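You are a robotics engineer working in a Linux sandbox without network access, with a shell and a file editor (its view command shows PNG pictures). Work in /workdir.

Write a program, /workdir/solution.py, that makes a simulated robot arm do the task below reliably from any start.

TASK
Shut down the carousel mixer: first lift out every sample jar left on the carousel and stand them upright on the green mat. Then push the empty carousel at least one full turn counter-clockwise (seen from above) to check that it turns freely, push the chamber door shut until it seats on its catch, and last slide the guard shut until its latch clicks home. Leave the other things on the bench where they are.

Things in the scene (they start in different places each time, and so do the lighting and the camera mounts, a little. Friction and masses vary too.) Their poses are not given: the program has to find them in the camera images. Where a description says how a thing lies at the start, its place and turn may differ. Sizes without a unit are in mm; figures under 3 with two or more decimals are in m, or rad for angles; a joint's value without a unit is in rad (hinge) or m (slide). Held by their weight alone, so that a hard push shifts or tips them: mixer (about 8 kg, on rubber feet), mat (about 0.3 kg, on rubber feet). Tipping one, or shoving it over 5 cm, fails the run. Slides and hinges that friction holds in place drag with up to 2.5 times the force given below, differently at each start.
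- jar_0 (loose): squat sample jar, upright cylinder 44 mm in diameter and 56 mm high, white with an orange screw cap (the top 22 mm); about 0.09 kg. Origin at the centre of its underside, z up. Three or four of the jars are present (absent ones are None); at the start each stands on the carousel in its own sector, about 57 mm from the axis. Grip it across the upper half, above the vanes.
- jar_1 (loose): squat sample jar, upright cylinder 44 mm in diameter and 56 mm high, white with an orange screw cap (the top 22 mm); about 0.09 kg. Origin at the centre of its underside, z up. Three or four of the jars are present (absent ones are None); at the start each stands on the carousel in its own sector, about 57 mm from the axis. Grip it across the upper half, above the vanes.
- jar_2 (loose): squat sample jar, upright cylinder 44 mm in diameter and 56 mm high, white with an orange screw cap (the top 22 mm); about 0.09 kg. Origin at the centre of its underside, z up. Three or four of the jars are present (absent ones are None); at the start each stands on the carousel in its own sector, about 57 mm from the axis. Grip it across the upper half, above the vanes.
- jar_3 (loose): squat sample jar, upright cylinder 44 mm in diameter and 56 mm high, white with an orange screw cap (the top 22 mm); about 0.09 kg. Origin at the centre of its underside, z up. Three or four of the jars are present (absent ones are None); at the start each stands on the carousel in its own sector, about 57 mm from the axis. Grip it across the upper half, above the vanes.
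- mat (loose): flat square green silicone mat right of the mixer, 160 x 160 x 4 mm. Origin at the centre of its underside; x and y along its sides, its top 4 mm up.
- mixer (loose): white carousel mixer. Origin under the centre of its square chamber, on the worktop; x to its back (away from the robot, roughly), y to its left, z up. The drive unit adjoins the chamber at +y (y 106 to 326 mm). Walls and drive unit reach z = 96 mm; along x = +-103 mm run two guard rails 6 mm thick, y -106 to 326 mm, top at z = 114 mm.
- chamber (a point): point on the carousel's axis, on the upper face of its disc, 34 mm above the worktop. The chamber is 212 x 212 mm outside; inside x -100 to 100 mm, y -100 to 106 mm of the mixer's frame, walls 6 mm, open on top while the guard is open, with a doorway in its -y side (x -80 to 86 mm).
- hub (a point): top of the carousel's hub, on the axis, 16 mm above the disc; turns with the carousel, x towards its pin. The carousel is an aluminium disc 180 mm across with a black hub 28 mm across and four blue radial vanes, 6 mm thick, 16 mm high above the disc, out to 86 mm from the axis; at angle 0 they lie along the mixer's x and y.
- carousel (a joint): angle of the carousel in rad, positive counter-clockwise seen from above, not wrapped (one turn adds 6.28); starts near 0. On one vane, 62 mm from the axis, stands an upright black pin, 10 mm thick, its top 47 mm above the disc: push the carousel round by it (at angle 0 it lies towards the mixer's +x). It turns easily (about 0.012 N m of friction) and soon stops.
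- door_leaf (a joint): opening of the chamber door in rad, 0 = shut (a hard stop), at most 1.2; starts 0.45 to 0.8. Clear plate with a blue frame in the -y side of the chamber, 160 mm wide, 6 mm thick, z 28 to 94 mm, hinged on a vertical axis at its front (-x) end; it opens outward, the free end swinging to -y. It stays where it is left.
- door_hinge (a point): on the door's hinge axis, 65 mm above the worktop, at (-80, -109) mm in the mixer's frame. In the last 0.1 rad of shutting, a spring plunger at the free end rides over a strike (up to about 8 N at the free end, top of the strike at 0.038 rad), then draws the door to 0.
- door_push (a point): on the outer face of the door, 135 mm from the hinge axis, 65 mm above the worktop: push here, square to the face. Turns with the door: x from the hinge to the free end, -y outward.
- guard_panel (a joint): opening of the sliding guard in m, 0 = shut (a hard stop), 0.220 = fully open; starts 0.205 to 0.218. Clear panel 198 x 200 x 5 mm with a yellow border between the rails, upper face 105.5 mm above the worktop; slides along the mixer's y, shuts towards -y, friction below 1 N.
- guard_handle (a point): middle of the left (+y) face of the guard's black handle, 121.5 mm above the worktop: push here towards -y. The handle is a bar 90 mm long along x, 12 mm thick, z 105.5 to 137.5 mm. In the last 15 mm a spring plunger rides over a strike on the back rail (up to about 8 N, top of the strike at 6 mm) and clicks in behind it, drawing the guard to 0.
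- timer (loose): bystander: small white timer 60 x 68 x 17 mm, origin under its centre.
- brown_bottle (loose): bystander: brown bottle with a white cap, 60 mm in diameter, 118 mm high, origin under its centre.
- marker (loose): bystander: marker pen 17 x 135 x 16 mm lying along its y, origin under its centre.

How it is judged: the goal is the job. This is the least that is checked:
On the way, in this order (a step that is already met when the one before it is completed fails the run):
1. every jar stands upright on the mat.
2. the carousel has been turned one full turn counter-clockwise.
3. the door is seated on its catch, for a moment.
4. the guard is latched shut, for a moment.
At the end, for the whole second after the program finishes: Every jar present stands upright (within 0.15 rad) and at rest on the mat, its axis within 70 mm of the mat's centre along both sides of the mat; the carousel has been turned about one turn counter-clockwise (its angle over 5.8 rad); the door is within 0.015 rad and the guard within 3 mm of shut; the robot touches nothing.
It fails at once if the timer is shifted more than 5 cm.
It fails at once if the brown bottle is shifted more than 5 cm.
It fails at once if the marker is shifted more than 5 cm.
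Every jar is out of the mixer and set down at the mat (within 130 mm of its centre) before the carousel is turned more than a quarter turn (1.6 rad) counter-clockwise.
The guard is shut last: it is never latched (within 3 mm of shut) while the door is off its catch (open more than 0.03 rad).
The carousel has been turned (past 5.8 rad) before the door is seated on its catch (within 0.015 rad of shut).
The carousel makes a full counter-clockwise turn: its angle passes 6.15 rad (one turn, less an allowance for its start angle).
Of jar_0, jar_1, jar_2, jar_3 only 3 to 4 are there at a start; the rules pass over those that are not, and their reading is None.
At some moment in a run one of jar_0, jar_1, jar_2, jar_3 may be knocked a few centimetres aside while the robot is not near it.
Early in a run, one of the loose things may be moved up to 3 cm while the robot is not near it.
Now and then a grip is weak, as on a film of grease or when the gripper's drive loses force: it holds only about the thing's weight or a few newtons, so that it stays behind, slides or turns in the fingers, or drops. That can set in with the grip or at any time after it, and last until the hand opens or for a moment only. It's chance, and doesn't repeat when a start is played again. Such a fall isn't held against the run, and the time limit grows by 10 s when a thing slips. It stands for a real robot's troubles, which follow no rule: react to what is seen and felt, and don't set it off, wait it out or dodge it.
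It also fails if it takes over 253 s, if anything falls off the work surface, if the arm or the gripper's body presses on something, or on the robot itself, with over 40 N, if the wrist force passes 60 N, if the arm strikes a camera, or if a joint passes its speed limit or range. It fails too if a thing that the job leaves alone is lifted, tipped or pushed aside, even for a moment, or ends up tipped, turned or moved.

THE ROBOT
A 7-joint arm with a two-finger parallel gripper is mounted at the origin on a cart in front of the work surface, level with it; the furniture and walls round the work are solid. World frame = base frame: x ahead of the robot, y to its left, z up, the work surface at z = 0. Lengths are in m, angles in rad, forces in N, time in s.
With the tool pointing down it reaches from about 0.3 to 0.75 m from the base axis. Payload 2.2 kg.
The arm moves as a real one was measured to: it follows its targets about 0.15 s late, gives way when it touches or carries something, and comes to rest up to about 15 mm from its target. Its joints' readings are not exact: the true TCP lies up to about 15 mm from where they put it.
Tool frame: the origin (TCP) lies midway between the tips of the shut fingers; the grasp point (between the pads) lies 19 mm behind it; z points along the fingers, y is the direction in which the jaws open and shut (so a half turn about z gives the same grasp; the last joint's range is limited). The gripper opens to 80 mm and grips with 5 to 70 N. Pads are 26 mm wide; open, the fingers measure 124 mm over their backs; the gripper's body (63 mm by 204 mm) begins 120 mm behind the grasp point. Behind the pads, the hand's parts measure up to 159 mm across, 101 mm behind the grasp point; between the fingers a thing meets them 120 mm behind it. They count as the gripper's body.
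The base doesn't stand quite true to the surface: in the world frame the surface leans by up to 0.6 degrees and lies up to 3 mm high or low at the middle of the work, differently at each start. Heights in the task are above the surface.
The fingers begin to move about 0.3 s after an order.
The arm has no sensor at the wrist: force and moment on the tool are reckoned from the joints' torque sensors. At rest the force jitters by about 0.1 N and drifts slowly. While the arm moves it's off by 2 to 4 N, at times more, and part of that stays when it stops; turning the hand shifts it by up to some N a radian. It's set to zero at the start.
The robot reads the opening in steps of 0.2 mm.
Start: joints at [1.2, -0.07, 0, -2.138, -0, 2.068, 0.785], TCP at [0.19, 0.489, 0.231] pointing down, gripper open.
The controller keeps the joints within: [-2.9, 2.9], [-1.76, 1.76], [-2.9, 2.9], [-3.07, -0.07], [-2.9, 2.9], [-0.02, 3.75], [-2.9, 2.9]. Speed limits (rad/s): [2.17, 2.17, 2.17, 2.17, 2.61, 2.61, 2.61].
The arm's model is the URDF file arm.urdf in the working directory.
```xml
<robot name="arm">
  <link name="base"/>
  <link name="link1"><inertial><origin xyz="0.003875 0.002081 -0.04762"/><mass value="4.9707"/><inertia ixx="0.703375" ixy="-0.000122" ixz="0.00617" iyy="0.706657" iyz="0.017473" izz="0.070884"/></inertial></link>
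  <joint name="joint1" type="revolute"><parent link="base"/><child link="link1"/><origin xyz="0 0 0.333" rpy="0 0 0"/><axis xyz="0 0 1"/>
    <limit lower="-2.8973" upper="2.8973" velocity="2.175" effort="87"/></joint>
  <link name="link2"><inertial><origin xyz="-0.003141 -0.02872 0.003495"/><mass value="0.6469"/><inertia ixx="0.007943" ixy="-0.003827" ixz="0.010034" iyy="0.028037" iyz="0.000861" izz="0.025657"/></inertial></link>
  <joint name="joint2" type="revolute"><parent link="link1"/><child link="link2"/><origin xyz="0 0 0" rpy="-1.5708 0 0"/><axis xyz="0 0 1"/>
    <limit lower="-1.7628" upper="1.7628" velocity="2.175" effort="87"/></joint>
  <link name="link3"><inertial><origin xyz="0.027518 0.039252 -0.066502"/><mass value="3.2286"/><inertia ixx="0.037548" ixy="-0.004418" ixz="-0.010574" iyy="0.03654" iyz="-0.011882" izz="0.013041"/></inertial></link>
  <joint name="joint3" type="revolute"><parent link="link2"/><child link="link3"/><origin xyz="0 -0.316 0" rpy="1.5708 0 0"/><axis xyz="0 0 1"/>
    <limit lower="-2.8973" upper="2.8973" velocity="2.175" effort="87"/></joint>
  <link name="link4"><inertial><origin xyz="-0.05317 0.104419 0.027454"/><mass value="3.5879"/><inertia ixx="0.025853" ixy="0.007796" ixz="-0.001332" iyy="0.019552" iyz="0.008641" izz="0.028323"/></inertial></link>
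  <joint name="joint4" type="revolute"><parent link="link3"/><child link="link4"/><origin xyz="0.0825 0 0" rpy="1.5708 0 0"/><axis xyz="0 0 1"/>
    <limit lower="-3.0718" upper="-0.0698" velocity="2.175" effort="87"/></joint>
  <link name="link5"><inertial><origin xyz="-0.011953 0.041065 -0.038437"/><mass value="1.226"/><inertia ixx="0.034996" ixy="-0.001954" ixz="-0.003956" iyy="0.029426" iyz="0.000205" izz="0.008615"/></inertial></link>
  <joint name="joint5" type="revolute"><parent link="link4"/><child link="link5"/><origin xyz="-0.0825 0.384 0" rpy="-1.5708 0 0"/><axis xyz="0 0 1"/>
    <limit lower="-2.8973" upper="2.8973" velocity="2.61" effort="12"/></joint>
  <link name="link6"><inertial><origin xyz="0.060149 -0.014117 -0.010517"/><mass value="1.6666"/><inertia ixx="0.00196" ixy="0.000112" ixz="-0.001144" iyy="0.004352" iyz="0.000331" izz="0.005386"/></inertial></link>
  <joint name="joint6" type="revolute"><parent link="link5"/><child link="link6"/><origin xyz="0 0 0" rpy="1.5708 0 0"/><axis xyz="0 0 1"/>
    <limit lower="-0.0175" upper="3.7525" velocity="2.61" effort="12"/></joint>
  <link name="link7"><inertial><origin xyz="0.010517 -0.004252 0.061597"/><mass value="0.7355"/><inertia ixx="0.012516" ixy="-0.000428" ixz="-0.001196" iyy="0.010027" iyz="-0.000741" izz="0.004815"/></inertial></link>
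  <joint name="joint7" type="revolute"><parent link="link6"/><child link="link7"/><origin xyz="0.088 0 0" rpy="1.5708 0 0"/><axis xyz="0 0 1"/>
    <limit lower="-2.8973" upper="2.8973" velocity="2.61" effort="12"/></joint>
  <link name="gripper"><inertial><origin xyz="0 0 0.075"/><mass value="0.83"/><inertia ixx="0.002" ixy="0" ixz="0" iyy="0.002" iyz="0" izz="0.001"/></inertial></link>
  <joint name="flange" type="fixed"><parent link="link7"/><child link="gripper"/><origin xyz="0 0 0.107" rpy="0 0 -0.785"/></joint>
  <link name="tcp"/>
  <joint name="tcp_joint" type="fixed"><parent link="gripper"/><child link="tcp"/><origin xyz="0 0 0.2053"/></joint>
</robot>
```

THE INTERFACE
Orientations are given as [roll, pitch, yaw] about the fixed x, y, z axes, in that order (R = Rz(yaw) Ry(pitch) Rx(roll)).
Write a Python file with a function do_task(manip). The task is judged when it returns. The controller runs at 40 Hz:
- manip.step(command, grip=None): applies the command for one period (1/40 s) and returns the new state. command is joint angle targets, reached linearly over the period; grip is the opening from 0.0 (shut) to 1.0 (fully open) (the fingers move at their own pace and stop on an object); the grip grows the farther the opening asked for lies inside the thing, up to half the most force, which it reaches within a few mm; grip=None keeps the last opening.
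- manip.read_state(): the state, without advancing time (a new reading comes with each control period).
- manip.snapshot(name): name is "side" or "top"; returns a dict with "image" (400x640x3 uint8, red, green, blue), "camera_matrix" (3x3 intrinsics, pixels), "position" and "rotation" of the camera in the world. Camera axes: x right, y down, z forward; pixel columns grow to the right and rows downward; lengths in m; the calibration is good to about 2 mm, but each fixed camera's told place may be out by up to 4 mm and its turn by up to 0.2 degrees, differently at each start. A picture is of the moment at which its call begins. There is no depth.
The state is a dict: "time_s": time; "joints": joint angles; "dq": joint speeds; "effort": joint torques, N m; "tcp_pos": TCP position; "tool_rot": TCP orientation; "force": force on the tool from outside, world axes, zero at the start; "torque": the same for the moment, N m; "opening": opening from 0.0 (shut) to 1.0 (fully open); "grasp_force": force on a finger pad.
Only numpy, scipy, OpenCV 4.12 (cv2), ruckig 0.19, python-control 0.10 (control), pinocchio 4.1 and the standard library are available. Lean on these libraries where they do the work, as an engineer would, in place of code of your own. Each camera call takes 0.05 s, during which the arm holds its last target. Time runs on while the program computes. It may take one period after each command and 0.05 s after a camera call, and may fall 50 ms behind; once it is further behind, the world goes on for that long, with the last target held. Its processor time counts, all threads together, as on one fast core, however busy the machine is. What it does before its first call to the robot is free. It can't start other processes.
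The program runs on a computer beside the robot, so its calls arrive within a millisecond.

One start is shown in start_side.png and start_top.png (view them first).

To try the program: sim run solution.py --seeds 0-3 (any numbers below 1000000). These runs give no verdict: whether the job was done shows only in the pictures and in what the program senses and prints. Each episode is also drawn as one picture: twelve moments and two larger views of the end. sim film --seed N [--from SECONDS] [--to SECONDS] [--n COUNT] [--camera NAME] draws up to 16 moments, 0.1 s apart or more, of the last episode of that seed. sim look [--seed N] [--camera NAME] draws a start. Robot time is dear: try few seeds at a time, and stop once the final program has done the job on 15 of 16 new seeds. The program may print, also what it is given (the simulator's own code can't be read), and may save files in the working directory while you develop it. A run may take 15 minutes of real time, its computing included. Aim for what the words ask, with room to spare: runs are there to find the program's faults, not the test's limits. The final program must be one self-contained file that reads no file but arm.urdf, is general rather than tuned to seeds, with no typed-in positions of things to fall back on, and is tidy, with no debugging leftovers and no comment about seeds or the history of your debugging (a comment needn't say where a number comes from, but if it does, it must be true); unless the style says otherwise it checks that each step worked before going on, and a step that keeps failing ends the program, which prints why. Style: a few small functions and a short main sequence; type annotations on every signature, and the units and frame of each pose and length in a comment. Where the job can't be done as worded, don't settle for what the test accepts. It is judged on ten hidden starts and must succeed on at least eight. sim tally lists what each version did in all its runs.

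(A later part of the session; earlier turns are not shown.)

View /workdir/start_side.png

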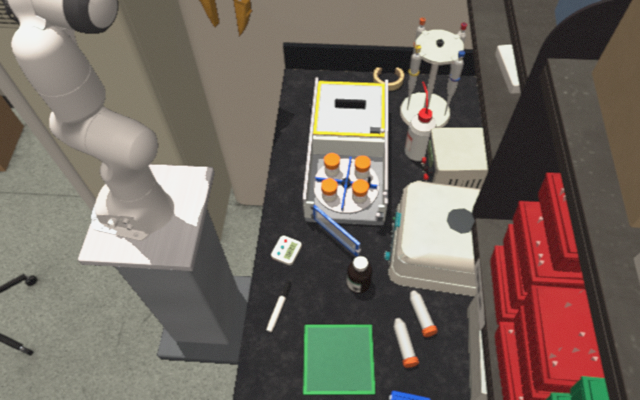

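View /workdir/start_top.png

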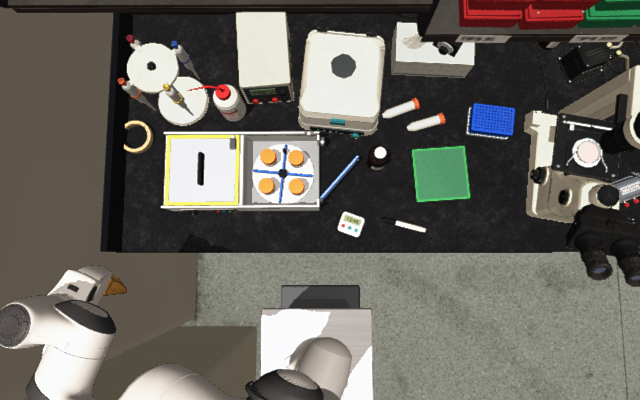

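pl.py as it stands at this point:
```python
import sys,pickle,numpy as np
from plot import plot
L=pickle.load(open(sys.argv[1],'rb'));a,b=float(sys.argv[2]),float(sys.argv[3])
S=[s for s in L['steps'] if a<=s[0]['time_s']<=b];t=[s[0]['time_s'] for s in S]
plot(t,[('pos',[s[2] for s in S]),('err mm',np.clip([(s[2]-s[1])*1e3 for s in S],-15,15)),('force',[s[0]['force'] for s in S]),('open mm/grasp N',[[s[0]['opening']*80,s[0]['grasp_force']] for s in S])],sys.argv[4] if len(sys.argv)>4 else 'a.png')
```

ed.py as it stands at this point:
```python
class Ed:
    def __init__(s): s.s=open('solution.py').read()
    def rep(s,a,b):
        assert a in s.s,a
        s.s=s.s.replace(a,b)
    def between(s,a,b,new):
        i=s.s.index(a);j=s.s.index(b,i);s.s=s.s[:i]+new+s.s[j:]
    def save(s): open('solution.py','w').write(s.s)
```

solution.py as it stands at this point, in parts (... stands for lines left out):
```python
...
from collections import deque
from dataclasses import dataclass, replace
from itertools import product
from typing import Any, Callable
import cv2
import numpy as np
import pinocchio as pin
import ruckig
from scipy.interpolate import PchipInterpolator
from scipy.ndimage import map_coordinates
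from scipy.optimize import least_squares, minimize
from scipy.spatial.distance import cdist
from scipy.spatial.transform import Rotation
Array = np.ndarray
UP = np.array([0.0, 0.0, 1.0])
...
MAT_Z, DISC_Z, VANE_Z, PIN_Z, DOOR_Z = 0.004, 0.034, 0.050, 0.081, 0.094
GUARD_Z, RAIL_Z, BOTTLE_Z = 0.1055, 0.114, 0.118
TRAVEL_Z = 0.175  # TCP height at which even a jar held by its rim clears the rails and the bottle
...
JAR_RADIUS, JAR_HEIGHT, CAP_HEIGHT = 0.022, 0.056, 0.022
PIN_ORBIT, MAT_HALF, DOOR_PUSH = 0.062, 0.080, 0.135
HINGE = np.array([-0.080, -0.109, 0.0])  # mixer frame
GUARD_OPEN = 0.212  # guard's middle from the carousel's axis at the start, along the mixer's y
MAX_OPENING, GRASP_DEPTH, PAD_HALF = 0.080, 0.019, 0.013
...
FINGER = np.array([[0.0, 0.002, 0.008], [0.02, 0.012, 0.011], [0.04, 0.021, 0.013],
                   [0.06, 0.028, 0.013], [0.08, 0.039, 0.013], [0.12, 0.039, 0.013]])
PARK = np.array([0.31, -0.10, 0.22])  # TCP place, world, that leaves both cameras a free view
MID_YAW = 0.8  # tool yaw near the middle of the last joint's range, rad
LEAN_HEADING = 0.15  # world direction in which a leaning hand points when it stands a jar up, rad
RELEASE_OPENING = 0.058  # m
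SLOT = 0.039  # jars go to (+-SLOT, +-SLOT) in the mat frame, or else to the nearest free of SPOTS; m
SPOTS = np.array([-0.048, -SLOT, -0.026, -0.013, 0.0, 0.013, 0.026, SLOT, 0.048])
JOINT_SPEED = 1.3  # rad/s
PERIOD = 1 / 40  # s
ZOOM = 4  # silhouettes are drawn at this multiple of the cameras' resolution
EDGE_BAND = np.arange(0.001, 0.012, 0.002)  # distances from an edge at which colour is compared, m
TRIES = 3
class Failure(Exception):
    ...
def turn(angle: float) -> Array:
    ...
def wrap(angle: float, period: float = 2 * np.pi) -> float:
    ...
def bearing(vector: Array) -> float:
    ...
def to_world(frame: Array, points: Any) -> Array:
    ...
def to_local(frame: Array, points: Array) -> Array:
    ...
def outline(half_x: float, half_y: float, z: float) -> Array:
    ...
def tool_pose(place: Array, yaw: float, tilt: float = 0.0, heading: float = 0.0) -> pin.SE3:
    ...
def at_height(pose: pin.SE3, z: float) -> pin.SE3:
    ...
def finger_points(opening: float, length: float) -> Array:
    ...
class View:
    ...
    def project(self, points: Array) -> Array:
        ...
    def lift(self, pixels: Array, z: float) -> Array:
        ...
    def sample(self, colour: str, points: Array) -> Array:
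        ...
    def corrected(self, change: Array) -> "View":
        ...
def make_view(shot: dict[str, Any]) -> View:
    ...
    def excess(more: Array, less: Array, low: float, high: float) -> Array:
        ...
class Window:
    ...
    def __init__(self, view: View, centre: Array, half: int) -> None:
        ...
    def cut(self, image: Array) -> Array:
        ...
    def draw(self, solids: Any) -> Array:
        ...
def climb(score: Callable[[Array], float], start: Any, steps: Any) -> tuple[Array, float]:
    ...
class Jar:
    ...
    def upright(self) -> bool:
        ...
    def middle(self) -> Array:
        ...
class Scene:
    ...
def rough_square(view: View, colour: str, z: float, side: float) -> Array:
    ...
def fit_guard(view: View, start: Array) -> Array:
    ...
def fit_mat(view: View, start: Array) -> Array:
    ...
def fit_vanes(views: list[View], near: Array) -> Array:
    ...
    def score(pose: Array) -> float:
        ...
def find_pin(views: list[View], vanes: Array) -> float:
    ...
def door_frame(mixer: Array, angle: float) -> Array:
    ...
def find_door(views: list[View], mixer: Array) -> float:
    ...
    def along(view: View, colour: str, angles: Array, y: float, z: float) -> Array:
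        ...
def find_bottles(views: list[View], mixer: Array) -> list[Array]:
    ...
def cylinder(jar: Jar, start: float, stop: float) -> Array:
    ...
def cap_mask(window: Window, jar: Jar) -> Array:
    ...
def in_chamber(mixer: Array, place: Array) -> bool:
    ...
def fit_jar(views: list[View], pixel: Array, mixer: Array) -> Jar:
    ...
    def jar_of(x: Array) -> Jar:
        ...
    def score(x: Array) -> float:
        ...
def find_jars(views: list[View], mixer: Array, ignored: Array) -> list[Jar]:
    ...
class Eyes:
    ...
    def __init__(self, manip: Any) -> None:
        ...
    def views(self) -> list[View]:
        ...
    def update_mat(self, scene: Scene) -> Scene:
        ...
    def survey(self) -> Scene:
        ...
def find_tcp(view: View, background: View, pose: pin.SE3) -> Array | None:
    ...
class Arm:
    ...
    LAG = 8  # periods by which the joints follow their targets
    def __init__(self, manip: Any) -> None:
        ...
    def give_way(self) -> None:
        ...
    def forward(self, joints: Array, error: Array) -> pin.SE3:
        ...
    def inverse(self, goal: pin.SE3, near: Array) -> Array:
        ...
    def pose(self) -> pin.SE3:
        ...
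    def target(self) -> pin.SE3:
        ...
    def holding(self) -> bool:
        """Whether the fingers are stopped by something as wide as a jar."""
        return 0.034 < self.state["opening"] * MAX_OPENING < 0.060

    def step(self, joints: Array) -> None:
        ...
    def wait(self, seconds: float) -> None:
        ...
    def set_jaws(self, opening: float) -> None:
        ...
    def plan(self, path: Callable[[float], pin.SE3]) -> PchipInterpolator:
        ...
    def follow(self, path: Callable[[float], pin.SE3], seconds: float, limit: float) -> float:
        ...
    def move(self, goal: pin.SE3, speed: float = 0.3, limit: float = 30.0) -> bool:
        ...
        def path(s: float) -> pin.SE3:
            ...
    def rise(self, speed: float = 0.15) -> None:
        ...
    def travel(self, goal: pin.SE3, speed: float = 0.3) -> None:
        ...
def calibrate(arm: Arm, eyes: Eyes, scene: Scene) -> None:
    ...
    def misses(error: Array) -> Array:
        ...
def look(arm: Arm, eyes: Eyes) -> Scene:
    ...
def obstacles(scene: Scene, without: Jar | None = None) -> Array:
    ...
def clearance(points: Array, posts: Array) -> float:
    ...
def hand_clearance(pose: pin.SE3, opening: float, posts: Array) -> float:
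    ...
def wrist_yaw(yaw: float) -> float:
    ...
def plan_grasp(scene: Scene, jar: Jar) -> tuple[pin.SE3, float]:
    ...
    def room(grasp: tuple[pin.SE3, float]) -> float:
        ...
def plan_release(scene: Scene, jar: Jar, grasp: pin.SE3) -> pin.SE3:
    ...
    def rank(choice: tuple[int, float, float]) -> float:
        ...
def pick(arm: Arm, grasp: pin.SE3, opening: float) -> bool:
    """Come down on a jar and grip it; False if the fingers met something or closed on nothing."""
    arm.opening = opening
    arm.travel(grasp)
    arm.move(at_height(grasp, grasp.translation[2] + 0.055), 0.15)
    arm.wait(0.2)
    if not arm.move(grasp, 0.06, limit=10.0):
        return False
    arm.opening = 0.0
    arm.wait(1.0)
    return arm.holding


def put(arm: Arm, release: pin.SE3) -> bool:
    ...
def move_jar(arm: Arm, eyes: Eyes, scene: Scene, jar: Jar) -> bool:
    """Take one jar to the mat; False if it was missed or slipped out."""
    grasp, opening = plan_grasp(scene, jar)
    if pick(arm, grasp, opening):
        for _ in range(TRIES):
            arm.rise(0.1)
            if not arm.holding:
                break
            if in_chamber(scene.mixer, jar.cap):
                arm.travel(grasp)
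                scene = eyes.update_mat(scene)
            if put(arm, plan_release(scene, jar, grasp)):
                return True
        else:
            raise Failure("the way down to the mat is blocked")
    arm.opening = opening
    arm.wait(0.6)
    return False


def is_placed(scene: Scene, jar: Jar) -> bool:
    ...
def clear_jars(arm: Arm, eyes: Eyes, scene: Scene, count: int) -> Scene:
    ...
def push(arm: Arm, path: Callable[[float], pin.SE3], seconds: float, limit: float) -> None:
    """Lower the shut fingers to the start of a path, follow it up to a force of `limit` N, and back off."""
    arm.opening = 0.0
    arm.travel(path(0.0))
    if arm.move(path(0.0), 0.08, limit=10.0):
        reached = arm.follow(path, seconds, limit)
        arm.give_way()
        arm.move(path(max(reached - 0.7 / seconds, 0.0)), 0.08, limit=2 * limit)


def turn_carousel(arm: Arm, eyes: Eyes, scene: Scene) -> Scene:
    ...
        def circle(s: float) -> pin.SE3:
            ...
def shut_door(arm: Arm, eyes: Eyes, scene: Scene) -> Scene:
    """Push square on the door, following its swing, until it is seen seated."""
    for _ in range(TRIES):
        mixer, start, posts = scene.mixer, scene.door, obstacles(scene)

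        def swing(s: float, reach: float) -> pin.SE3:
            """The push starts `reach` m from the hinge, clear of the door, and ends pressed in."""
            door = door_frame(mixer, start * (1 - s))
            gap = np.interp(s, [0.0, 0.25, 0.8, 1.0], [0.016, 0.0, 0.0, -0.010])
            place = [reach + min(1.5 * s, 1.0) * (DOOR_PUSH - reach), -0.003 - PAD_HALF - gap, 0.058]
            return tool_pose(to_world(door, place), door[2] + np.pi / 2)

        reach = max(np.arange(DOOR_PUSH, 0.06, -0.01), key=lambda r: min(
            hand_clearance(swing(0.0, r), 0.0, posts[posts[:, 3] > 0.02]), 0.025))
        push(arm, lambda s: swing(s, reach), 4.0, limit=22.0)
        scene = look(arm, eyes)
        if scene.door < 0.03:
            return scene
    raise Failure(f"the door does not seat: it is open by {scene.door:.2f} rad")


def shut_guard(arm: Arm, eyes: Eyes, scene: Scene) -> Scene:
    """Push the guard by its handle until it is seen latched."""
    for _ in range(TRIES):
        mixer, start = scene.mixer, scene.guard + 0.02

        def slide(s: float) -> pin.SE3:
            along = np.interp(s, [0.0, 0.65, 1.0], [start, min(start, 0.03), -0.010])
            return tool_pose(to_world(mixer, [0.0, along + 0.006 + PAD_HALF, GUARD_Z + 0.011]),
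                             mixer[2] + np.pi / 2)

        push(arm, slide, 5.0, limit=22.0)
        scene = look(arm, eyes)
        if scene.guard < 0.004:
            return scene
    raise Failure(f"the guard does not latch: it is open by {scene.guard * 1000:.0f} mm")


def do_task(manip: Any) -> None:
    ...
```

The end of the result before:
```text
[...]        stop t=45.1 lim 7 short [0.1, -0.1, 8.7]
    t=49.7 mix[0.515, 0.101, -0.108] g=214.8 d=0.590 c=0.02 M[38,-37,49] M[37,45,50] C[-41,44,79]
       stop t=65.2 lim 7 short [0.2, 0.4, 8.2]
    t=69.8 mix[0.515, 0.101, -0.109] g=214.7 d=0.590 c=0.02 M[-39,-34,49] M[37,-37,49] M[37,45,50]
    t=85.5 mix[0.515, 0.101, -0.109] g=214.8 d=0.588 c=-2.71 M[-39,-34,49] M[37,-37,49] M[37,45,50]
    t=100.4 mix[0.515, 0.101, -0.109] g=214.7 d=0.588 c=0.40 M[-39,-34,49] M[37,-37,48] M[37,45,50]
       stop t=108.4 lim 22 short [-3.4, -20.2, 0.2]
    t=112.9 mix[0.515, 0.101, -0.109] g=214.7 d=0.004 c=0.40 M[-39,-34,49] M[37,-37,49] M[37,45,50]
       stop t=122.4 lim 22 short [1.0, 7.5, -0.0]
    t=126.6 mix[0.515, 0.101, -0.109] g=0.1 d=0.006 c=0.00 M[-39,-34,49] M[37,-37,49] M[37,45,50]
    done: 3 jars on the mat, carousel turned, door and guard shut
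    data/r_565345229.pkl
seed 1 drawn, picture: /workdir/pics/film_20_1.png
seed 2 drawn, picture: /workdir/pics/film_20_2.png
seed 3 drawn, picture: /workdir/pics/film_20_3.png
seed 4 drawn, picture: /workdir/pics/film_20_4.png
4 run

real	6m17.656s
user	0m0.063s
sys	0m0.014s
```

```bash
cd /workdir; python pl.py data/r_606377081.pkl 31 79 a.png;python pl.py data/r_564575907.pkl 71 128 b.png; python pl.py data/r_606377081.pkl 117 125 c.png; sim film --seed 1 --from 55.5 --to 61.5 --n 12 --camera side; python - <<'E'
import pickle,numpy as np
L=pickle.load(open('/workdir/data/r_606377081.pkl','rb'))
for s in L['steps'][::4]:
    if 57<s[0]['time_s']<60.5: print(round(s[0]['time_s'],1),(s[2]*1e3).round(),round(s[0]['opening']*80,1),round(s[0]['grasp_force'],1),s[0]['force'].round())
E
```

View /workdir/a.png

View /workdir/b.png

View /workdir/c.png

```text
picture: /workdir/pics/part_1_1.png
57.0 [453. 100.  72.] 72.1 0.0 [-3.  2.  0.]
57.1 [453. 100.  67.] 72.1 0.0 [-3.  1. -1.]
57.2 [453. 100.  62.] 72.1 0.0 [-3.  1. -0.]
57.3 [453. 100.  59.] 72.1 0.0 [-2.  2.  0.]
57.4 [453. 100.  59.] 72.1 0.0 [-2.  2.  2.]
57.5 [453. 100.  58.] 72.1 0.0 [-2.  3.  2.]
57.6 [453. 100.  58.] 72.1 0.0 [-2.  3.  2.]
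57.7 [453.  99.  58.] 72.1 0.0 [-1.  3.  2.]
57.8 [453.  99.  58.] 72.1 0.0 [-1.  3.  2.]
57.9 [452.  99.  58.] 72.1 0.0 [-1.  4.  2.]
58.0 [452.  99.  58.] 65.9 0.0 [-2.  4.  2.]
58.1 [452.  99.  58.] 56.4 0.0 [-2.  4.  2.]
58.2 [452.  99.  58.] 46.5 0.0 [-2.  4.  2.]
58.3 [452.  99.  58.] 40.3 35.0 [-2.  4.  2.]
58.4 [452.  99.  58.] 40.7 26.1 [-2.  4.  2.]
58.5 [452.  99.  58.] 43.0 2.6 [-2.  4.  2.]
58.6 [452.  99.  58.] 43.0 2.3 [-2.  3.  1.]
58.7 [452.  99.  58.] 43.0 2.3 [-2.  3.  1.]
58.8 [452.  99.  58.] 43.0 2.3 [-1.  3.  1.]
58.9 [452.  99.  58.] 43.0 2.3 [-1.  3.  1.]
59.0 [452.  99.  58.] 43.0 2.3 [-2.  3.  1.]
59.1 [452.  99.  58.] 43.0 2.3 [-2.  3.  1.]
59.2 [453.  99.  58.] 43.0 2.3 [-2.  3.  0.]
59.3 [454. 100.  60.] 43.0 2.3 [-2.  2. -1.]
59.4 [458. 100.  64.] 43.0 2.3 [-1.  0. -2.]
59.5 [457. 100.  72.] 42.8 2.3 [-2.  1. -2.]
59.6 [455. 100.  82.] 42.1 2.3 [-0.  0. -1.]
59.7 [453.  99.  94.] 30.6 0.0 [-4.  1. -2.]
59.8 [451.  99. 105.] 10.9 0.0 [-3.  2. -2.]
59.9 [452.  99. 117.] 1.4 0.0 [-3.  0. -2.]
60.0 [452.  99. 131.] 0.4 0.0 [-4. -1. -3.]
60.1 [453.  99. 146.] 0.4 0.0 [-3.  1. -1.]
60.2 [452.  99. 159.] 0.4 0.0 [-5.  1.  0.]
60.3 [451.  99. 168.] 0.4 0.0 [-2. -1.  1.]
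60.4 [451.  99. 172.] 0.4 0.0 [-5. -0. -0.]
```

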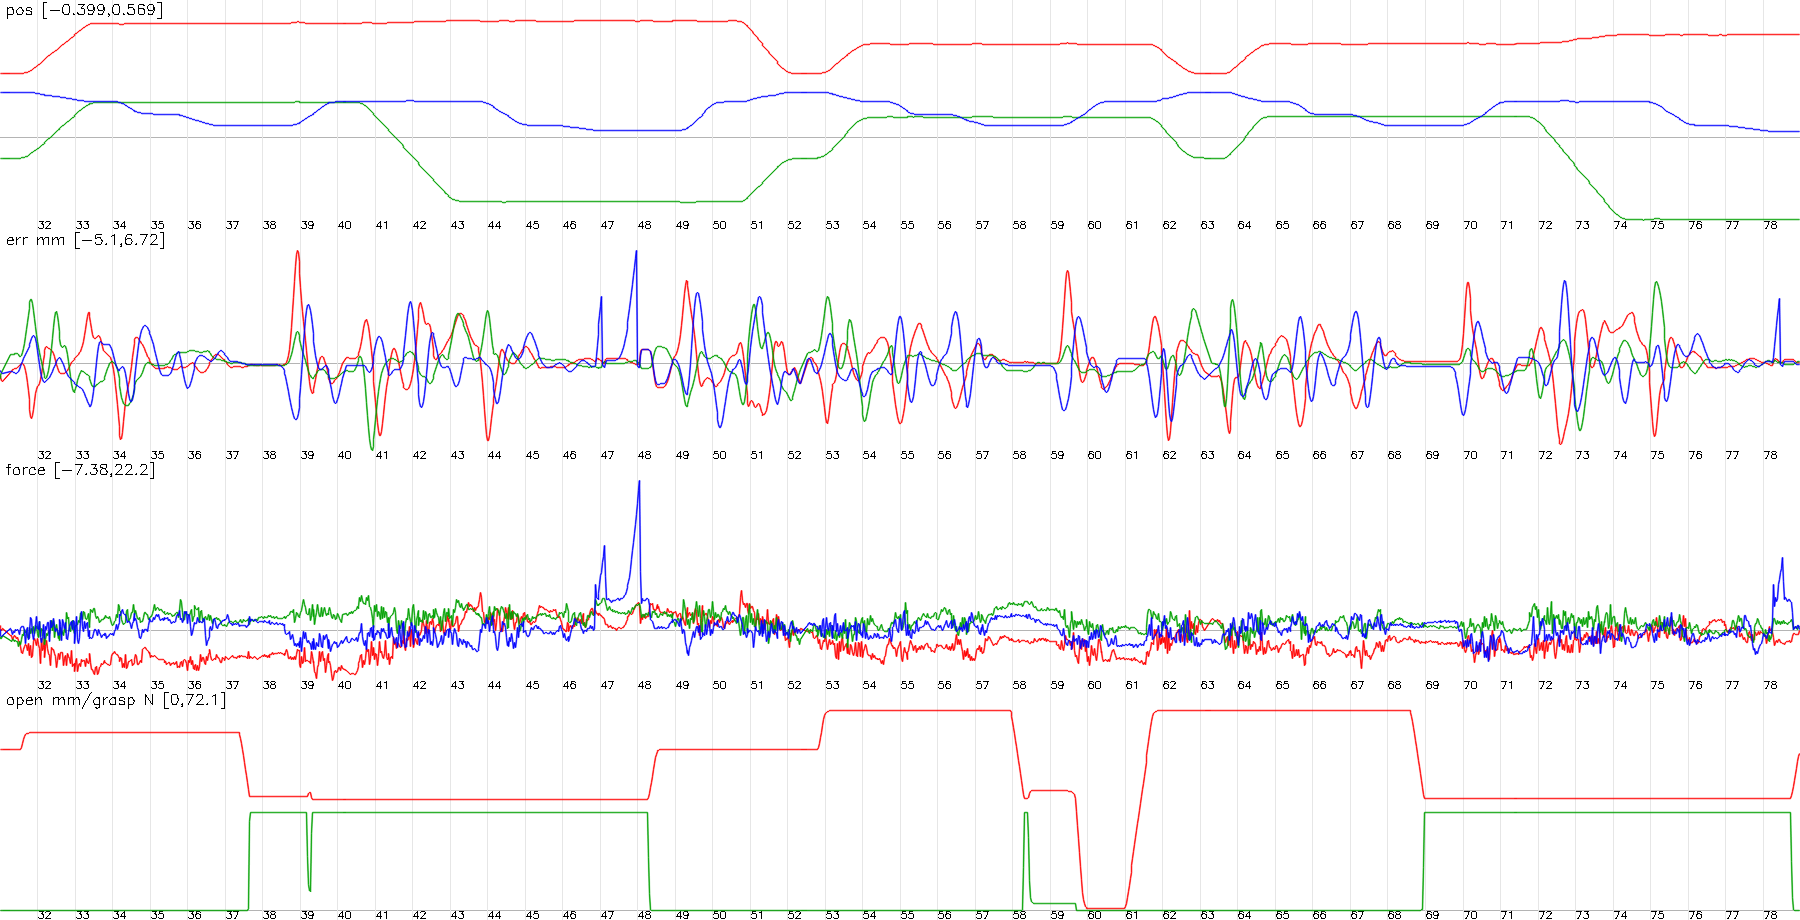

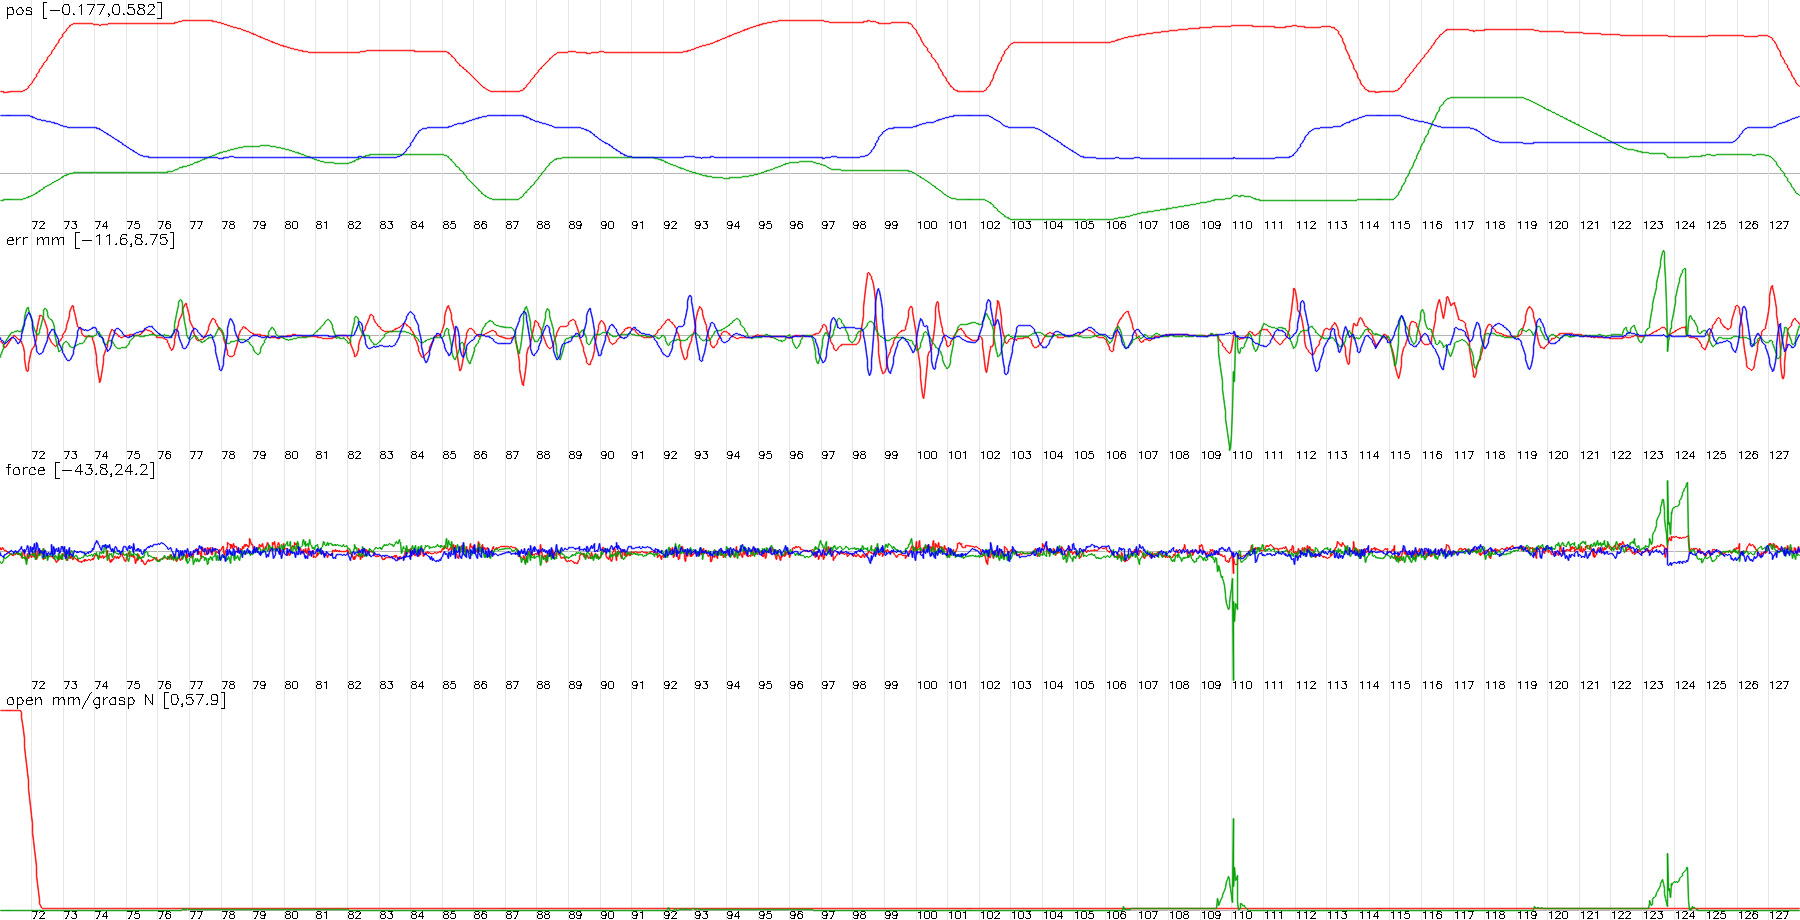

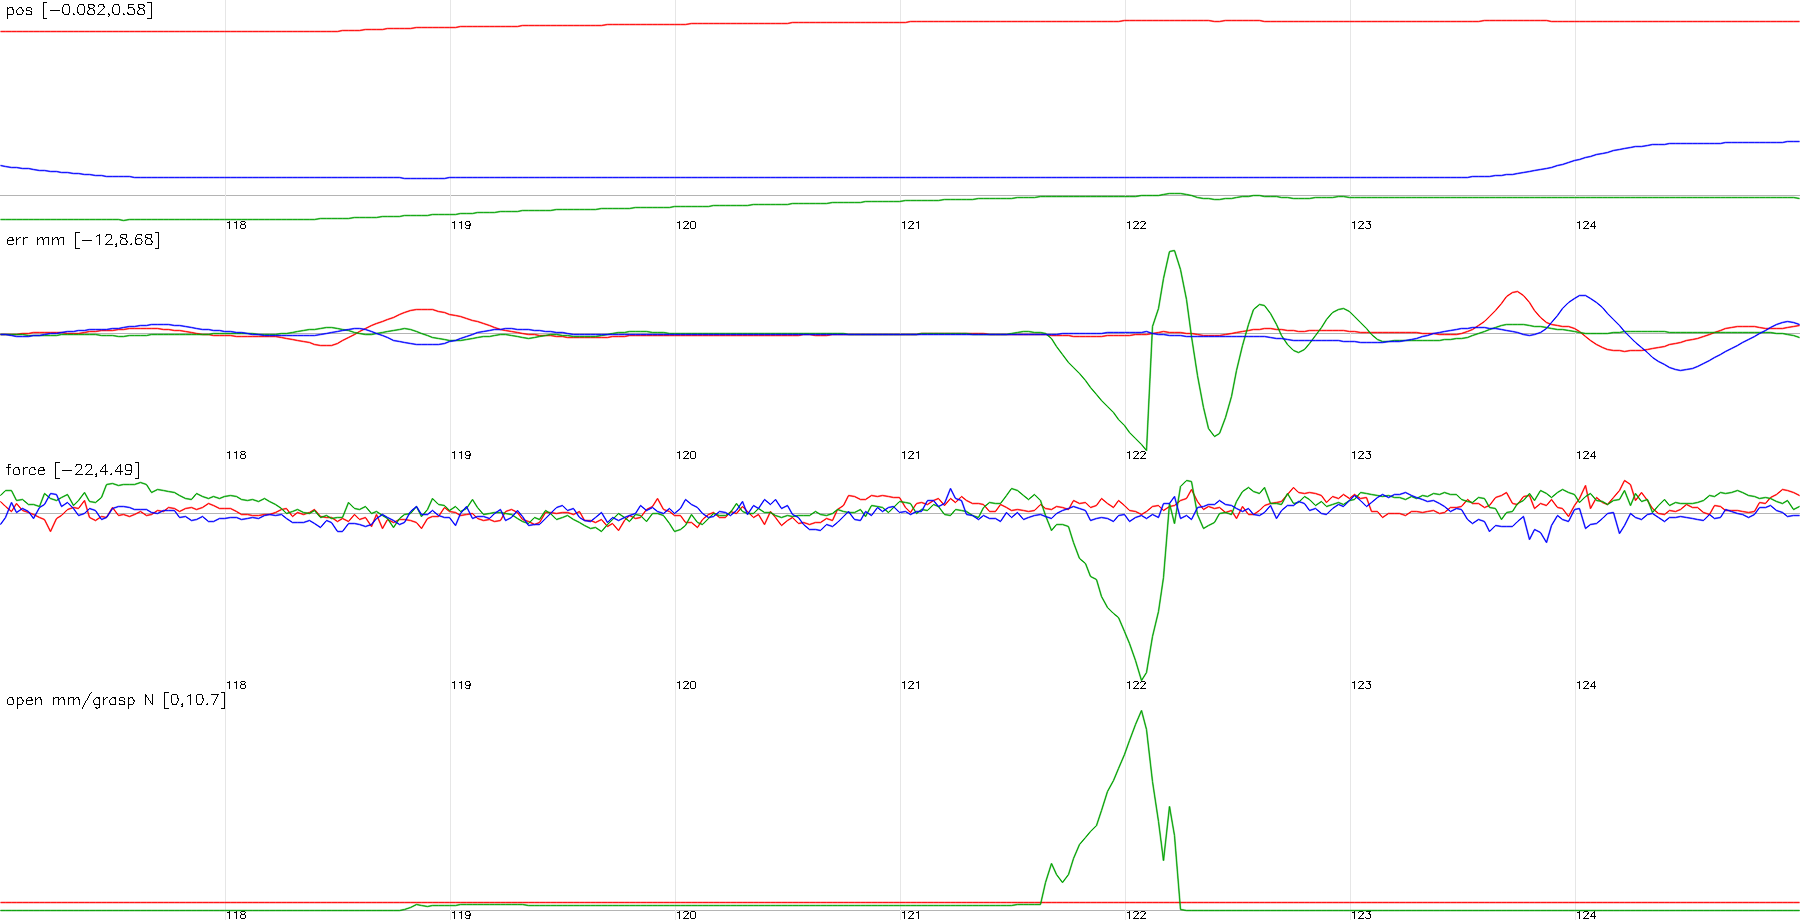

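```bash
cd /workdir; python - <<'E'
from ed import Ed
e=Ed()
e.rep('''    arm.opening = 0.0
    arm.wait(1.0)
    return arm.holding
''','''    for _ in range(TRIES):
        arm.opening = 0.0
        arm.wait(0.9)
        if not arm.holding or arm.state["grasp_force"] > 15.0:
            break
        print("the grip is weak; gripping again")
        arm.set_jaws(opening)
    return arm.holding
''')
e.rep('''"""Come down on a jar and grip it; False if the fingers met something or closed on nothing."""''','''"""Come down on a jar and grip it firmly; False if the fingers met something or hold nothing."""''')
e.rep('''        return 0.034 < self.state["opening"] * MAX_OPENING < 0.060''','''        return self.opening == 0.0 and 0.032 < self.state["opening"] * MAX_OPENING < 0.060''')
e.rep('''            door = door_frame(mixer, start * (1 - s))
            gap = np.interp(s, [0.0, 0.25, 0.8, 1.0], [0.016, 0.0, 0.0, -0.012])
''','''            door = door_frame(mixer, np.interp(s, [0.0, 0.6, 0.85], [start, min(start, 0.12), 0.0]))
            gap = np.interp(s, [0.0, 0.2, 0.85, 1.0], [0.016, 0.0, 0.0, -0.012])
''').__class__
e.rep("min(1.5 * s, 1.0)","min(s / 0.6, 1.0)")
e.rep("4.0, limit=22.0","5.0, limit=30.0");e.rep("5.0, limit=22.0","5.0, limit=28.0")
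e.rep("if scene.door < 0.03:","if scene.door < 0.025:")
e.save()
E
cat > drop.py <<'E'

import random
_st2=Arm.step;_T=dict(n=0,left=0,cool=0,trig=None)
def _s2(self,j):
    p=self.pose.translation;T=_T
    if T['trig'] is None: T['trig']=[('y',random.uniform(-.25,.0)),random.choice([('z',.16),('y',random.uniform(-.3,.05))]),('y',random.uniform(-.3,.05))]
    T['cool']-=1
    if T['trig'] and self.holding and self.state['grasp_force']>20 and T['cool']<0 and p[2]>.15 and T.get('from',0)>0.0:
        k,v=T['trig'][0]
        if (k=='y' and p[1]<v) or (k=='z' and p[2]>v):
            T['trig'].pop(0);T['left']=16;T['cool']=200;print('   TESTDROP t=%.1f'%self.state['time_s'],p.round(3))
    if self.holding and p[2]<.07 and self.state['grasp_force']>20: T['from']=p[1]+.03
    o=self.opening
    if T['left']>0: T['left']-=1;self.opening=.047
    _st2(self,j);self.opening=o
Arm.step=_s2
def turn_carousel(a,e,s): raise Failure('test over')
E
python mkdev.py drop.py; cp dev.py dev_d.py; time sim run dev_d.py --seeds 5-8 | grep -v 'lim 7'
```

```text
seed 5: ran (146.58 s, 2.18 s of it while the program computed)
  peaks (forces smoothed over 0.04 s; joint_speed as a share of its limit): {'wrist_N': 43.14, 'joint_speed': 0.51}
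  printed:
    t=0.7 mix[0.517, 0.081, -0.065] g=209.1 d=0.600 c=-0.09 C[36,-39,77] C[38,40,79] C[-44,-40,77]
     cal [[-3.0, -1.5, -5.6], [-3.1, 3.9, -5.7], [0.6, 7.3, -5.5]] res [[0.1, -0.3], [-0.4, -0.2], [-0.2, 0.2], [0.4, -0.1], [0.1, 0.4], [0.2, 0.2]]
    t=11.1 mix[0.517, 0.081, -0.066] g=209.1 d=0.600 c=-0.09 C[36,-39,78] C[38,40,79] C[-44,-40,77]
       GRIP t=16.9..27.1 F 12..35 open 40.1..41.9
    t=32.1 mix[0.517, 0.081, -0.066] g=209.1 d=0.600 c=-0.09 M[37,-38,44] C[36,-39,78] C[-44,-40,76]
       TESTDROP t=42.1 [ 0.548 -0.231  0.174]
       GRIP t=37.8..42.4 F 35..35 open 40.3..40.3
    a jar was missed or slipped; looking again
    t=46.1 mix[0.517, 0.081, -0.066] g=209.0 d=0.600 c=-0.09 M[38,-38,43] C[-44,-40,76] MLYING1.5[-111,150,20]
    t=67.1 mix[0.517, 0.081, -0.065] g=209.1 d=0.600 c=-0.09 M[38,-37,43] C[-44,-40,76] MLYING3.1[-49,-174,24]
       stop t=72.7 lim 30 short [10.1, 2.2, 65.3]
       stop t=73.3 lim 10 short [12.4, 2.4, 124.2]
       GRIP t=72.3..73.4 F 0..17 open 71.7..71.9
    a jar was missed or slipped; looking again
    t=80.0 mix[0.517, 0.081, -0.065] g=209.1 d=0.600 c=-0.09 M[38,-37,43] C[-44,-40,77] MLYING-3.1[-49,-173,24]
       stop t=85.6 lim 30 short [10.9, 3.2, 55.6]
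       stop t=86.2 lim 10 short [13.5, 3.5, 112.3]
       GRIP t=85.3..86.3 F 0..18 open 71.7..71.9
    a jar was missed or slipped; looking again
    t=93.0 mix[0.517, 0.081, -0.066] g=209.1 d=0.600 c=-0.09 M[38,-38,43] C[-44,-40,76] MLYING-3.1[-49,-173,24]
       stop t=98.6 lim 30 short [10.8, 3.2, 55.8]
       stop t=99.3 lim 10 short [13.3, 3.5, 112.4]
       GRIP t=98.3..99.4 F 0..17 open 71.7..71.9
    a jar was missed or slipped; looking again
    t=106.0 mix[0.517, 0.081, -0.066] g=209.1 d=0.598 c=-0.09 M[38,-38,43] C[-44,-40,76] MLYING-3.1[-49,-174,24]
       stop t=111.7 lim 30 short [10.6, 2.4, 61.3]
       stop t=112.3 lim 10 short [12.9, 2.6, 118.3]
       GRIP t=111.3..112.4 F 0..17 open 71.9..71.9
    a jar was missed or slipped; looking again
    t=119.0 mix[0.517, 0.081, -0.065] g=209.1 d=0.600 c=-0.09 M[38,-38,43] C[-44,-40,76] MLYING-3.1[-49,-174,24]
       stop t=124.7 lim 30 short [10.2, 2.1, 65.4]
       stop t=125.3 lim 10 short [12.3, 2.5, 123.1]
       GRIP t=124.3..125.4 F 0..17 open 71.7..71.9
    a jar was missed or slipped; looking again
    t=132.0 mix[0.517, 0.081, -0.065] g=209.1 d=0.600 c=-0.09 M[38,-38,43] C[-44,-40,76] MLYING3.1[-49,-174,24]
       stop t=137.7 lim 30 short [10.9, 2.4, 61.8]
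       stop t=138.3 lim 10 short [13.4, 2.6, 119.6]
       GRIP t=137.3..138.4 F 0..18 open 71.7..71.9
    a jar was missed or slipped; looking again
    t=145.1 mix[0.517, 0.081, -0.065] g=209.1 d=0.600 c=-0.09 M[38,-38,44] C[-44,-40,76] MLYING-3.1[-50,-174,24]
    stopped: the jars could not all be stood on the mat
    data/r_950156791.pkl
seed 6: ran (131.23 s, 2.96 s of it while the program computed)
  peaks (forces smoothed over 0.04 s; joint_speed as a share of its limit): {'wrist_N': 17.06, 'joint_speed': 0.52}
  printed:
    t=0.7 mix[0.546, 0.141, -0.045] g=214.0 d=0.678 c=0.10 C[-38,37,79] C[-41,-40,78] C[44,36,79] C[41,-38,80]
     cal [[-1.8, -1.6, -6.7], [-0.7, 0.3, -6.5], [1.4, 3.1, -6.7]] res [[0.5, -0.4], [-0.5, -0.6], [-0.5, -0.4], [-0.1, 0.1], [-0.2, 0.4], [0.1, 0.4]]
    t=10.6 mix[0.546, 0.141, -0.044] g=214.0 d=0.678 c=0.10 C[-41,-40,79] C[-38,36,80] C[44,36,79] C[41,-38,79]
       TESTDROP t=21.2 [ 0.588 -0.06   0.175]
       GRIP t=17.1..21.6 F 35..35 open 41.1..41.1
    a jar was missed or slipped; looking again
    t=26.0 mix[0.546, 0.141, -0.044] g=214.0 d=0.682 c=0.10 C[-38,37,79] C[-41,-40,79] C[41,-39,79] MLYING1.4[4,201,23]
       stop t=32.0 lim 10 short [-2.7, 0.4, 20.1]
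    a jar was missed or slipped; looking again
    t=37.6 mix[0.546, 0.141, -0.044] g=214.0 d=0.682 c=0.10 C[-38,37,79] C[-41,-40,79] C[41,-39,78] MLYING1.4[4,201,23]
       stop t=43.5 lim 10 short [-2.7, 0.4, 20.0]
    a jar was missed or slipped; looking again
    t=49.1 mix[0.546, 0.141, -0.045] g=214.0 d=0.680 c=0.10 C[-41,-40,79] C[-38,36,79] C[41,-39,78] MLYING1.4[4,201,23]
       stop t=55.0 lim 10 short [-2.7, 0.3, 20.0]
    a jar was missed or slipped; looking again
    t=60.7 mix[0.546, 0.141, -0.044] g=214.0 d=0.682 c=0.10 C[-41,-40,79] C[-38,37,79] C[41,-38,78] MLYING1.4[4,201,23]
       stop t=66.5 lim 10 short [-2.7, 0.4, 20.0]
    a jar was missed or slipped; looking again
    t=72.2 mix[0.546, 0.141, -0.045] g=214.0 d=0.680 c=0.10 C[-38,36,79] C[-41,-40,79] C[41,-39,78] MLYING1.4[4,202,23]
       stop t=78.0 lim 10 short [-3.0, 0.3, 19.9]
    a jar was missed or slipped; looking again
    t=83.7 mix[0.546, 0.141, -0.044] g=214.0 d=0.680 c=0.10 C[-38,37,79] C[-41,-40,79] C[41,-39,78] MLYING1.4[4,201,23]
       stop t=89.6 lim 10 short [-2.6, 0.5, 19.9]
    a jar was missed or slipped; looking again
    t=95.2 mix[0.546, 0.141, -0.044] g=214.1 d=0.680 c=0.10 C[-38,37,79] C[-41,-40,79] C[41,-39,78] MLYING1.4[4,202,23]
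       stop t=101.1 lim 10 short [-2.7, 0.4, 20.0]
    a jar was missed or slipped; looking again
    t=106.7 mix[0.546, 0.141, -0.044] g=214.1 d=0.682 c=0.10 C[-38,37,79] C[-41,-40,79] C[41,-38,78] MLYING1.4[4,202,23]
       stop t=112.5 lim 10 short [-2.5, 0.4, 20.1]
    a jar was missed or slipped; looking again
    t=118.2 mix[0.546, 0.141, -0.044] g=214.0 d=0.680 c=0.10 C[-38,37,79] C[-41,-40,79] C[41,-38,78] MLYING1.4[4,201,23]
       stop t=124.0 lim 10 short [-2.7, 0.4, 19.9]
    a jar was missed or slipped; looking again
    t=129.7 mix[0.546, 0.141, -0.044] g=214.0 d=0.680 c=0.10 C[-38,37,79] C[-41,-40,79] C[41,-38,78] MLYING1.4[4,201,23]
    stopped: the jars could not all be stood on the mat
    data/r_911358411.pkl
seed 7: ran (123.58 s, 1.11 s of it while the program computed)
  peaks (forces smoothed over 0.04 s; joint_speed as a share of its limit): {'wrist_N': 34.46, 'joint_speed': 0.55}
  printed:
    t=0.4 mix[0.512, 0.127, -0.072] g=205.3 d=0.780 c=-0.04 C[38,38,80] C[-37,-43,78] C[-41,44,80] C[35,-45,79]
     cal [[-3.1, -0.5, -5.4], [-0.9, 2.1, -5.6], [3.4, 6.8, -5.5]] res [[0.0, -0.0], None, [-0.2, -0.4], [-0.3, -0.2], [0.0, 0.1], [0.0, 0.3]]
    t=10.5 mix[0.512, 0.127, -0.073] g=205.4 d=0.780 c=-0.04 C[38,38,80] C[36,-45,79] C[-41,44,80] C[-37,-44,79]
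       TESTDROP t=21.0 [ 0.569 -0.173  0.175]
       GRIP t=16.4..21.3 F 35..35 open 41.1..41.1
    a jar was missed or slipped; looking again
    t=25.6 mix[0.512, 0.127, -0.073] g=205.4 d=0.780 c=-0.04 C[-37,-43,78] C[36,-45,79] C[-41,44,79] MLYING-3.0[-69,35,26]
    t=48.6 mix[0.512, 0.127, -0.073] g=205.3 d=0.780 c=-0.03 M[37,-41,48] C[36,-45,79] C[-37,-44,78] C[-79,27,79]
       TESTDROP t=57.8 [0.552 0.002 0.175]
       GRIP t=54.4..58.1 F 35..35 open 41.3..41.3
    a jar was missed or slipped; looking again
    t=62.4 mix[0.512, 0.127, -0.073] g=205.1 d=0.796 c=-0.03 M[37,-41,49] C[-37,-44,79] C[-79,27,79] M[-10,252,47]
    t=82.4 mix[0.512, 0.127, -0.073] g=205.1 d=0.796 c=-0.03 M[37,-40,48] M[36,44,50] C[-37,-44,79] C[-79,27,79]
       TESTDROP t=91.3 [0.478 0.005 0.174]
       GRIP t=87.9..91.7 F 35..35 open 41.1..41.1
    a jar was missed or slipped; looking again
    t=96.2 mix[0.512, 0.127, -0.072] g=205.2 d=0.796 c=-0.03 M[-80,222,48] M[37,-40,48] M[37,44,50] C[-79,27,79]
    t=115.1 mix[0.512, 0.127, -0.072] g=205.1 d=0.796 c=-0.03 M[-40,-35,48] M[37,-40,49] M[36,45,50] C[-79,27,79]
       stop t=122.2 lim 30 short [-0.7, -0.0, -114.9]
    stopped: the hand is caught on something
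    data/r_917560212.pkl
seed 8: ran (157.97 s, 3.73 s of it while the program computed)
  peaks (forces smoothed over 0.04 s; joint_speed as a share of its limit): {'wrist_N': 15.23, 'joint_speed': 0.52}
  printed:
    t=0.4 mix[0.508, 0.154, 0.037] g=210.2 d=0.596 c=0.07 C[38,38,79] C[-41,38,80] C[38,-45,79] C[-40,-38,79]
     cal [[-3.6, -2.3, -4.6], [-3.5, 1.5, -4.7], [-0.2, 5.5, -4.8]] res [[0.1, -0.4], [-0.3, -0.2], [-0.4, 0.4], [0.1, -0.1], None, [0.1, 0.4]]
    t=10.8 mix[0.508, 0.154, 0.037] g=210.1 d=0.598 c=0.07 C[38,37,79] C[38,-44,79] C[-41,38,80] C[-40,-38,79]
       TESTDROP t=20.2 [ 0.547 -0.008  0.176]
       GRIP t=16.6..20.6 F 35..35 open 41.1..41.1
    a jar was missed or slipped; looking again
    t=25.5 mix[0.508, 0.155, 0.037] g=210.1 d=0.592 c=0.07 C[-40,-38,79] C[38,37,79] C[-41,38,79]
    t=25.7 mix[0.508, 0.155, 0.037] g=210.1 d=0.592 c=0.07 C[38,37,79] C[-41,38,79] C[-40,-38,79]
       TESTDROP t=36.8 [ 0.557 -0.136  0.173]
       GRIP t=32.2..37.1 F 35..35 open 41.1..41.1
    a jar was missed or slipped; looking again
    t=41.6 mix[0.508, 0.155, 0.037] g=210.2 d=0.592 c=0.07 C[-40,-38,79] C[-41,38,80] MLYING-1.1[23,98,21]
    t=41.9 mix[0.508, 0.155, 0.037] g=210.2 d=0.592 c=0.07 C[-40,-38,79] C[-41,38,79] MLYING-1.1[23,98,21]
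       GRIP t=44.8..57.5 F 0..35 open 41.1..72.1
    t=61.8 mix[0.508, 0.155, 0.037] g=210.2 d=0.592 c=0.07 C[-40,-38,79] C[-41,38,80] MLYING0.2[-70,-5,28]
    t=62.1 mix[0.508, 0.155, 0.037] g=210.1 d=0.592 c=0.07 C[-40,-38,79] C[-41,38,79] MLYING0.2[-70,-5,27]
    a jar was missed or slipped; looking again
    t=73.1 mix[0.508, 0.155, 0.037] g=210.2 d=0.592 c=0.07 C[-40,-38,79] C[-41,38,80] MLYING2.6[-45,52,28]
    t=73.4 mix[0.508, 0.155, 0.037] g=210.1 d=0.592 c=0.07 C[-40,-38,79] C[-41,38,80] MLYING2.6[-45,52,27]
    t=92.3 mix[0.508, 0.155, 0.037] g=210.2 d=0.592 c=0.07 C[-40,-38,79] C[-41,38,80] MLYING-3.0[-62,0,29]
    t=92.6 mix[0.508, 0.155, 0.037] g=210.1 d=0.594 c=0.07 C[-40,-38,79] C[-41,38,80] MLYING-3.0[-63,0,29]
    t=115.3 mix[0.508, 0.155, 0.037] g=210.3 d=0.592 c=0.07 M[39,-39,48] C[-40,-38,79] C[-41,38,80]
    t=115.5 mix[0.508, 0.155, 0.037] g=210.2 d=0.592 c=0.07 M[39,-39,48] C[-40,-38,79] C[-41,38,80]
       TESTDROP t=125.6 [0.491 0.023 0.176]
       GRIP t=122.0..125.9 F 35..35 open 41.1..41.1
    a jar was missed or slipped; looking again
    t=130.7 mix[0.508, 0.155, 0.036] g=210.0 d=0.540 c=0.07 M[39,-39,48] C[-41,37,80] MLYING0.9[-42,322,21]
    t=130.9 mix[0.508, 0.155, 0.036] g=210.0 d=0.538 c=0.07 M[39,-39,48] C[-41,38,79] MLYING0.9[-41,322,21]
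       stop t=135.1 lim 10 short [2.1, -0.2, 42.4]
    a jar was missed or slipped; looking again
    t=139.3 mix[0.508, 0.155, 0.036] g=210.1 d=0.538 c=0.07 M[39,-39,48] C[-41,37,80] MLYING0.9[-41,322,21]
    t=139.6 mix[0.508, 0.155, 0.037] g=210.0 d=0.540 c=0.07 M[39,-39,48] C[-41,37,80] MLYING0.9[-41,321,22]
       stop t=143.7 lim 10 short [1.2, -0.1, 41.9]
       GRIP t=143.7..144.3 F 2..7 open 56.0..56.0
    a jar was missed or slipped; looking again
    t=147.9 mix[0.508, 0.155, 0.037] g=210.0 d=0.540 c=0.07 M[39,-39,48] C[-41,37,80] MLYING0.9[-41,321,22]
    t=148.2 mix[0.508, 0.155, 0.037] g=210.1 d=0.540 c=0.07 M[39,-39,48] C[-41,37,80] MLYING0.9[-41,321,22]
       stop t=152.3 lim 10 short [1.2, -0.2, 41.9]
       GRIP t=152.3..152.9 F 2..7 open 56.0..56.0
    a jar was missed or slipped; looking again
    t=156.5 mix[0.508, 0.155, 0.036] g=210.1 d=0.538 c=0.07 M[39,-39,48] C[-41,38,79] MLYING0.9[-41,321,22]
    stopped: the jars could not all be stood on the mat
    data/r_988724379.pkl
seed 5 drawn, picture: /workdir/pics/film_24_5.png
seed 6 drawn, picture: /workdir/pics/film_24_6.png
seed 7 drawn, picture: /workdir/pics/film_24_7.png
seed 8 drawn, picture: /workdir/pics/film_24_8.png
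4 run
Traceback (most recent call last):
  File "<stdin>", line 17, in <module>
  File "/workdir/ed.py", line 4, in rep
    assert a in s.s,a
           ^^^^^^^^
AssertionError:             door = door_frame(mixer, start * (1 - s))
            gap = np.interp(s, [0.0, 0.25, 0.8, 1.0], [0.016, 0.0, 0.0, -0.012])


real	5m3.812s
user	0m0.063s
sys	0m0.013s
```

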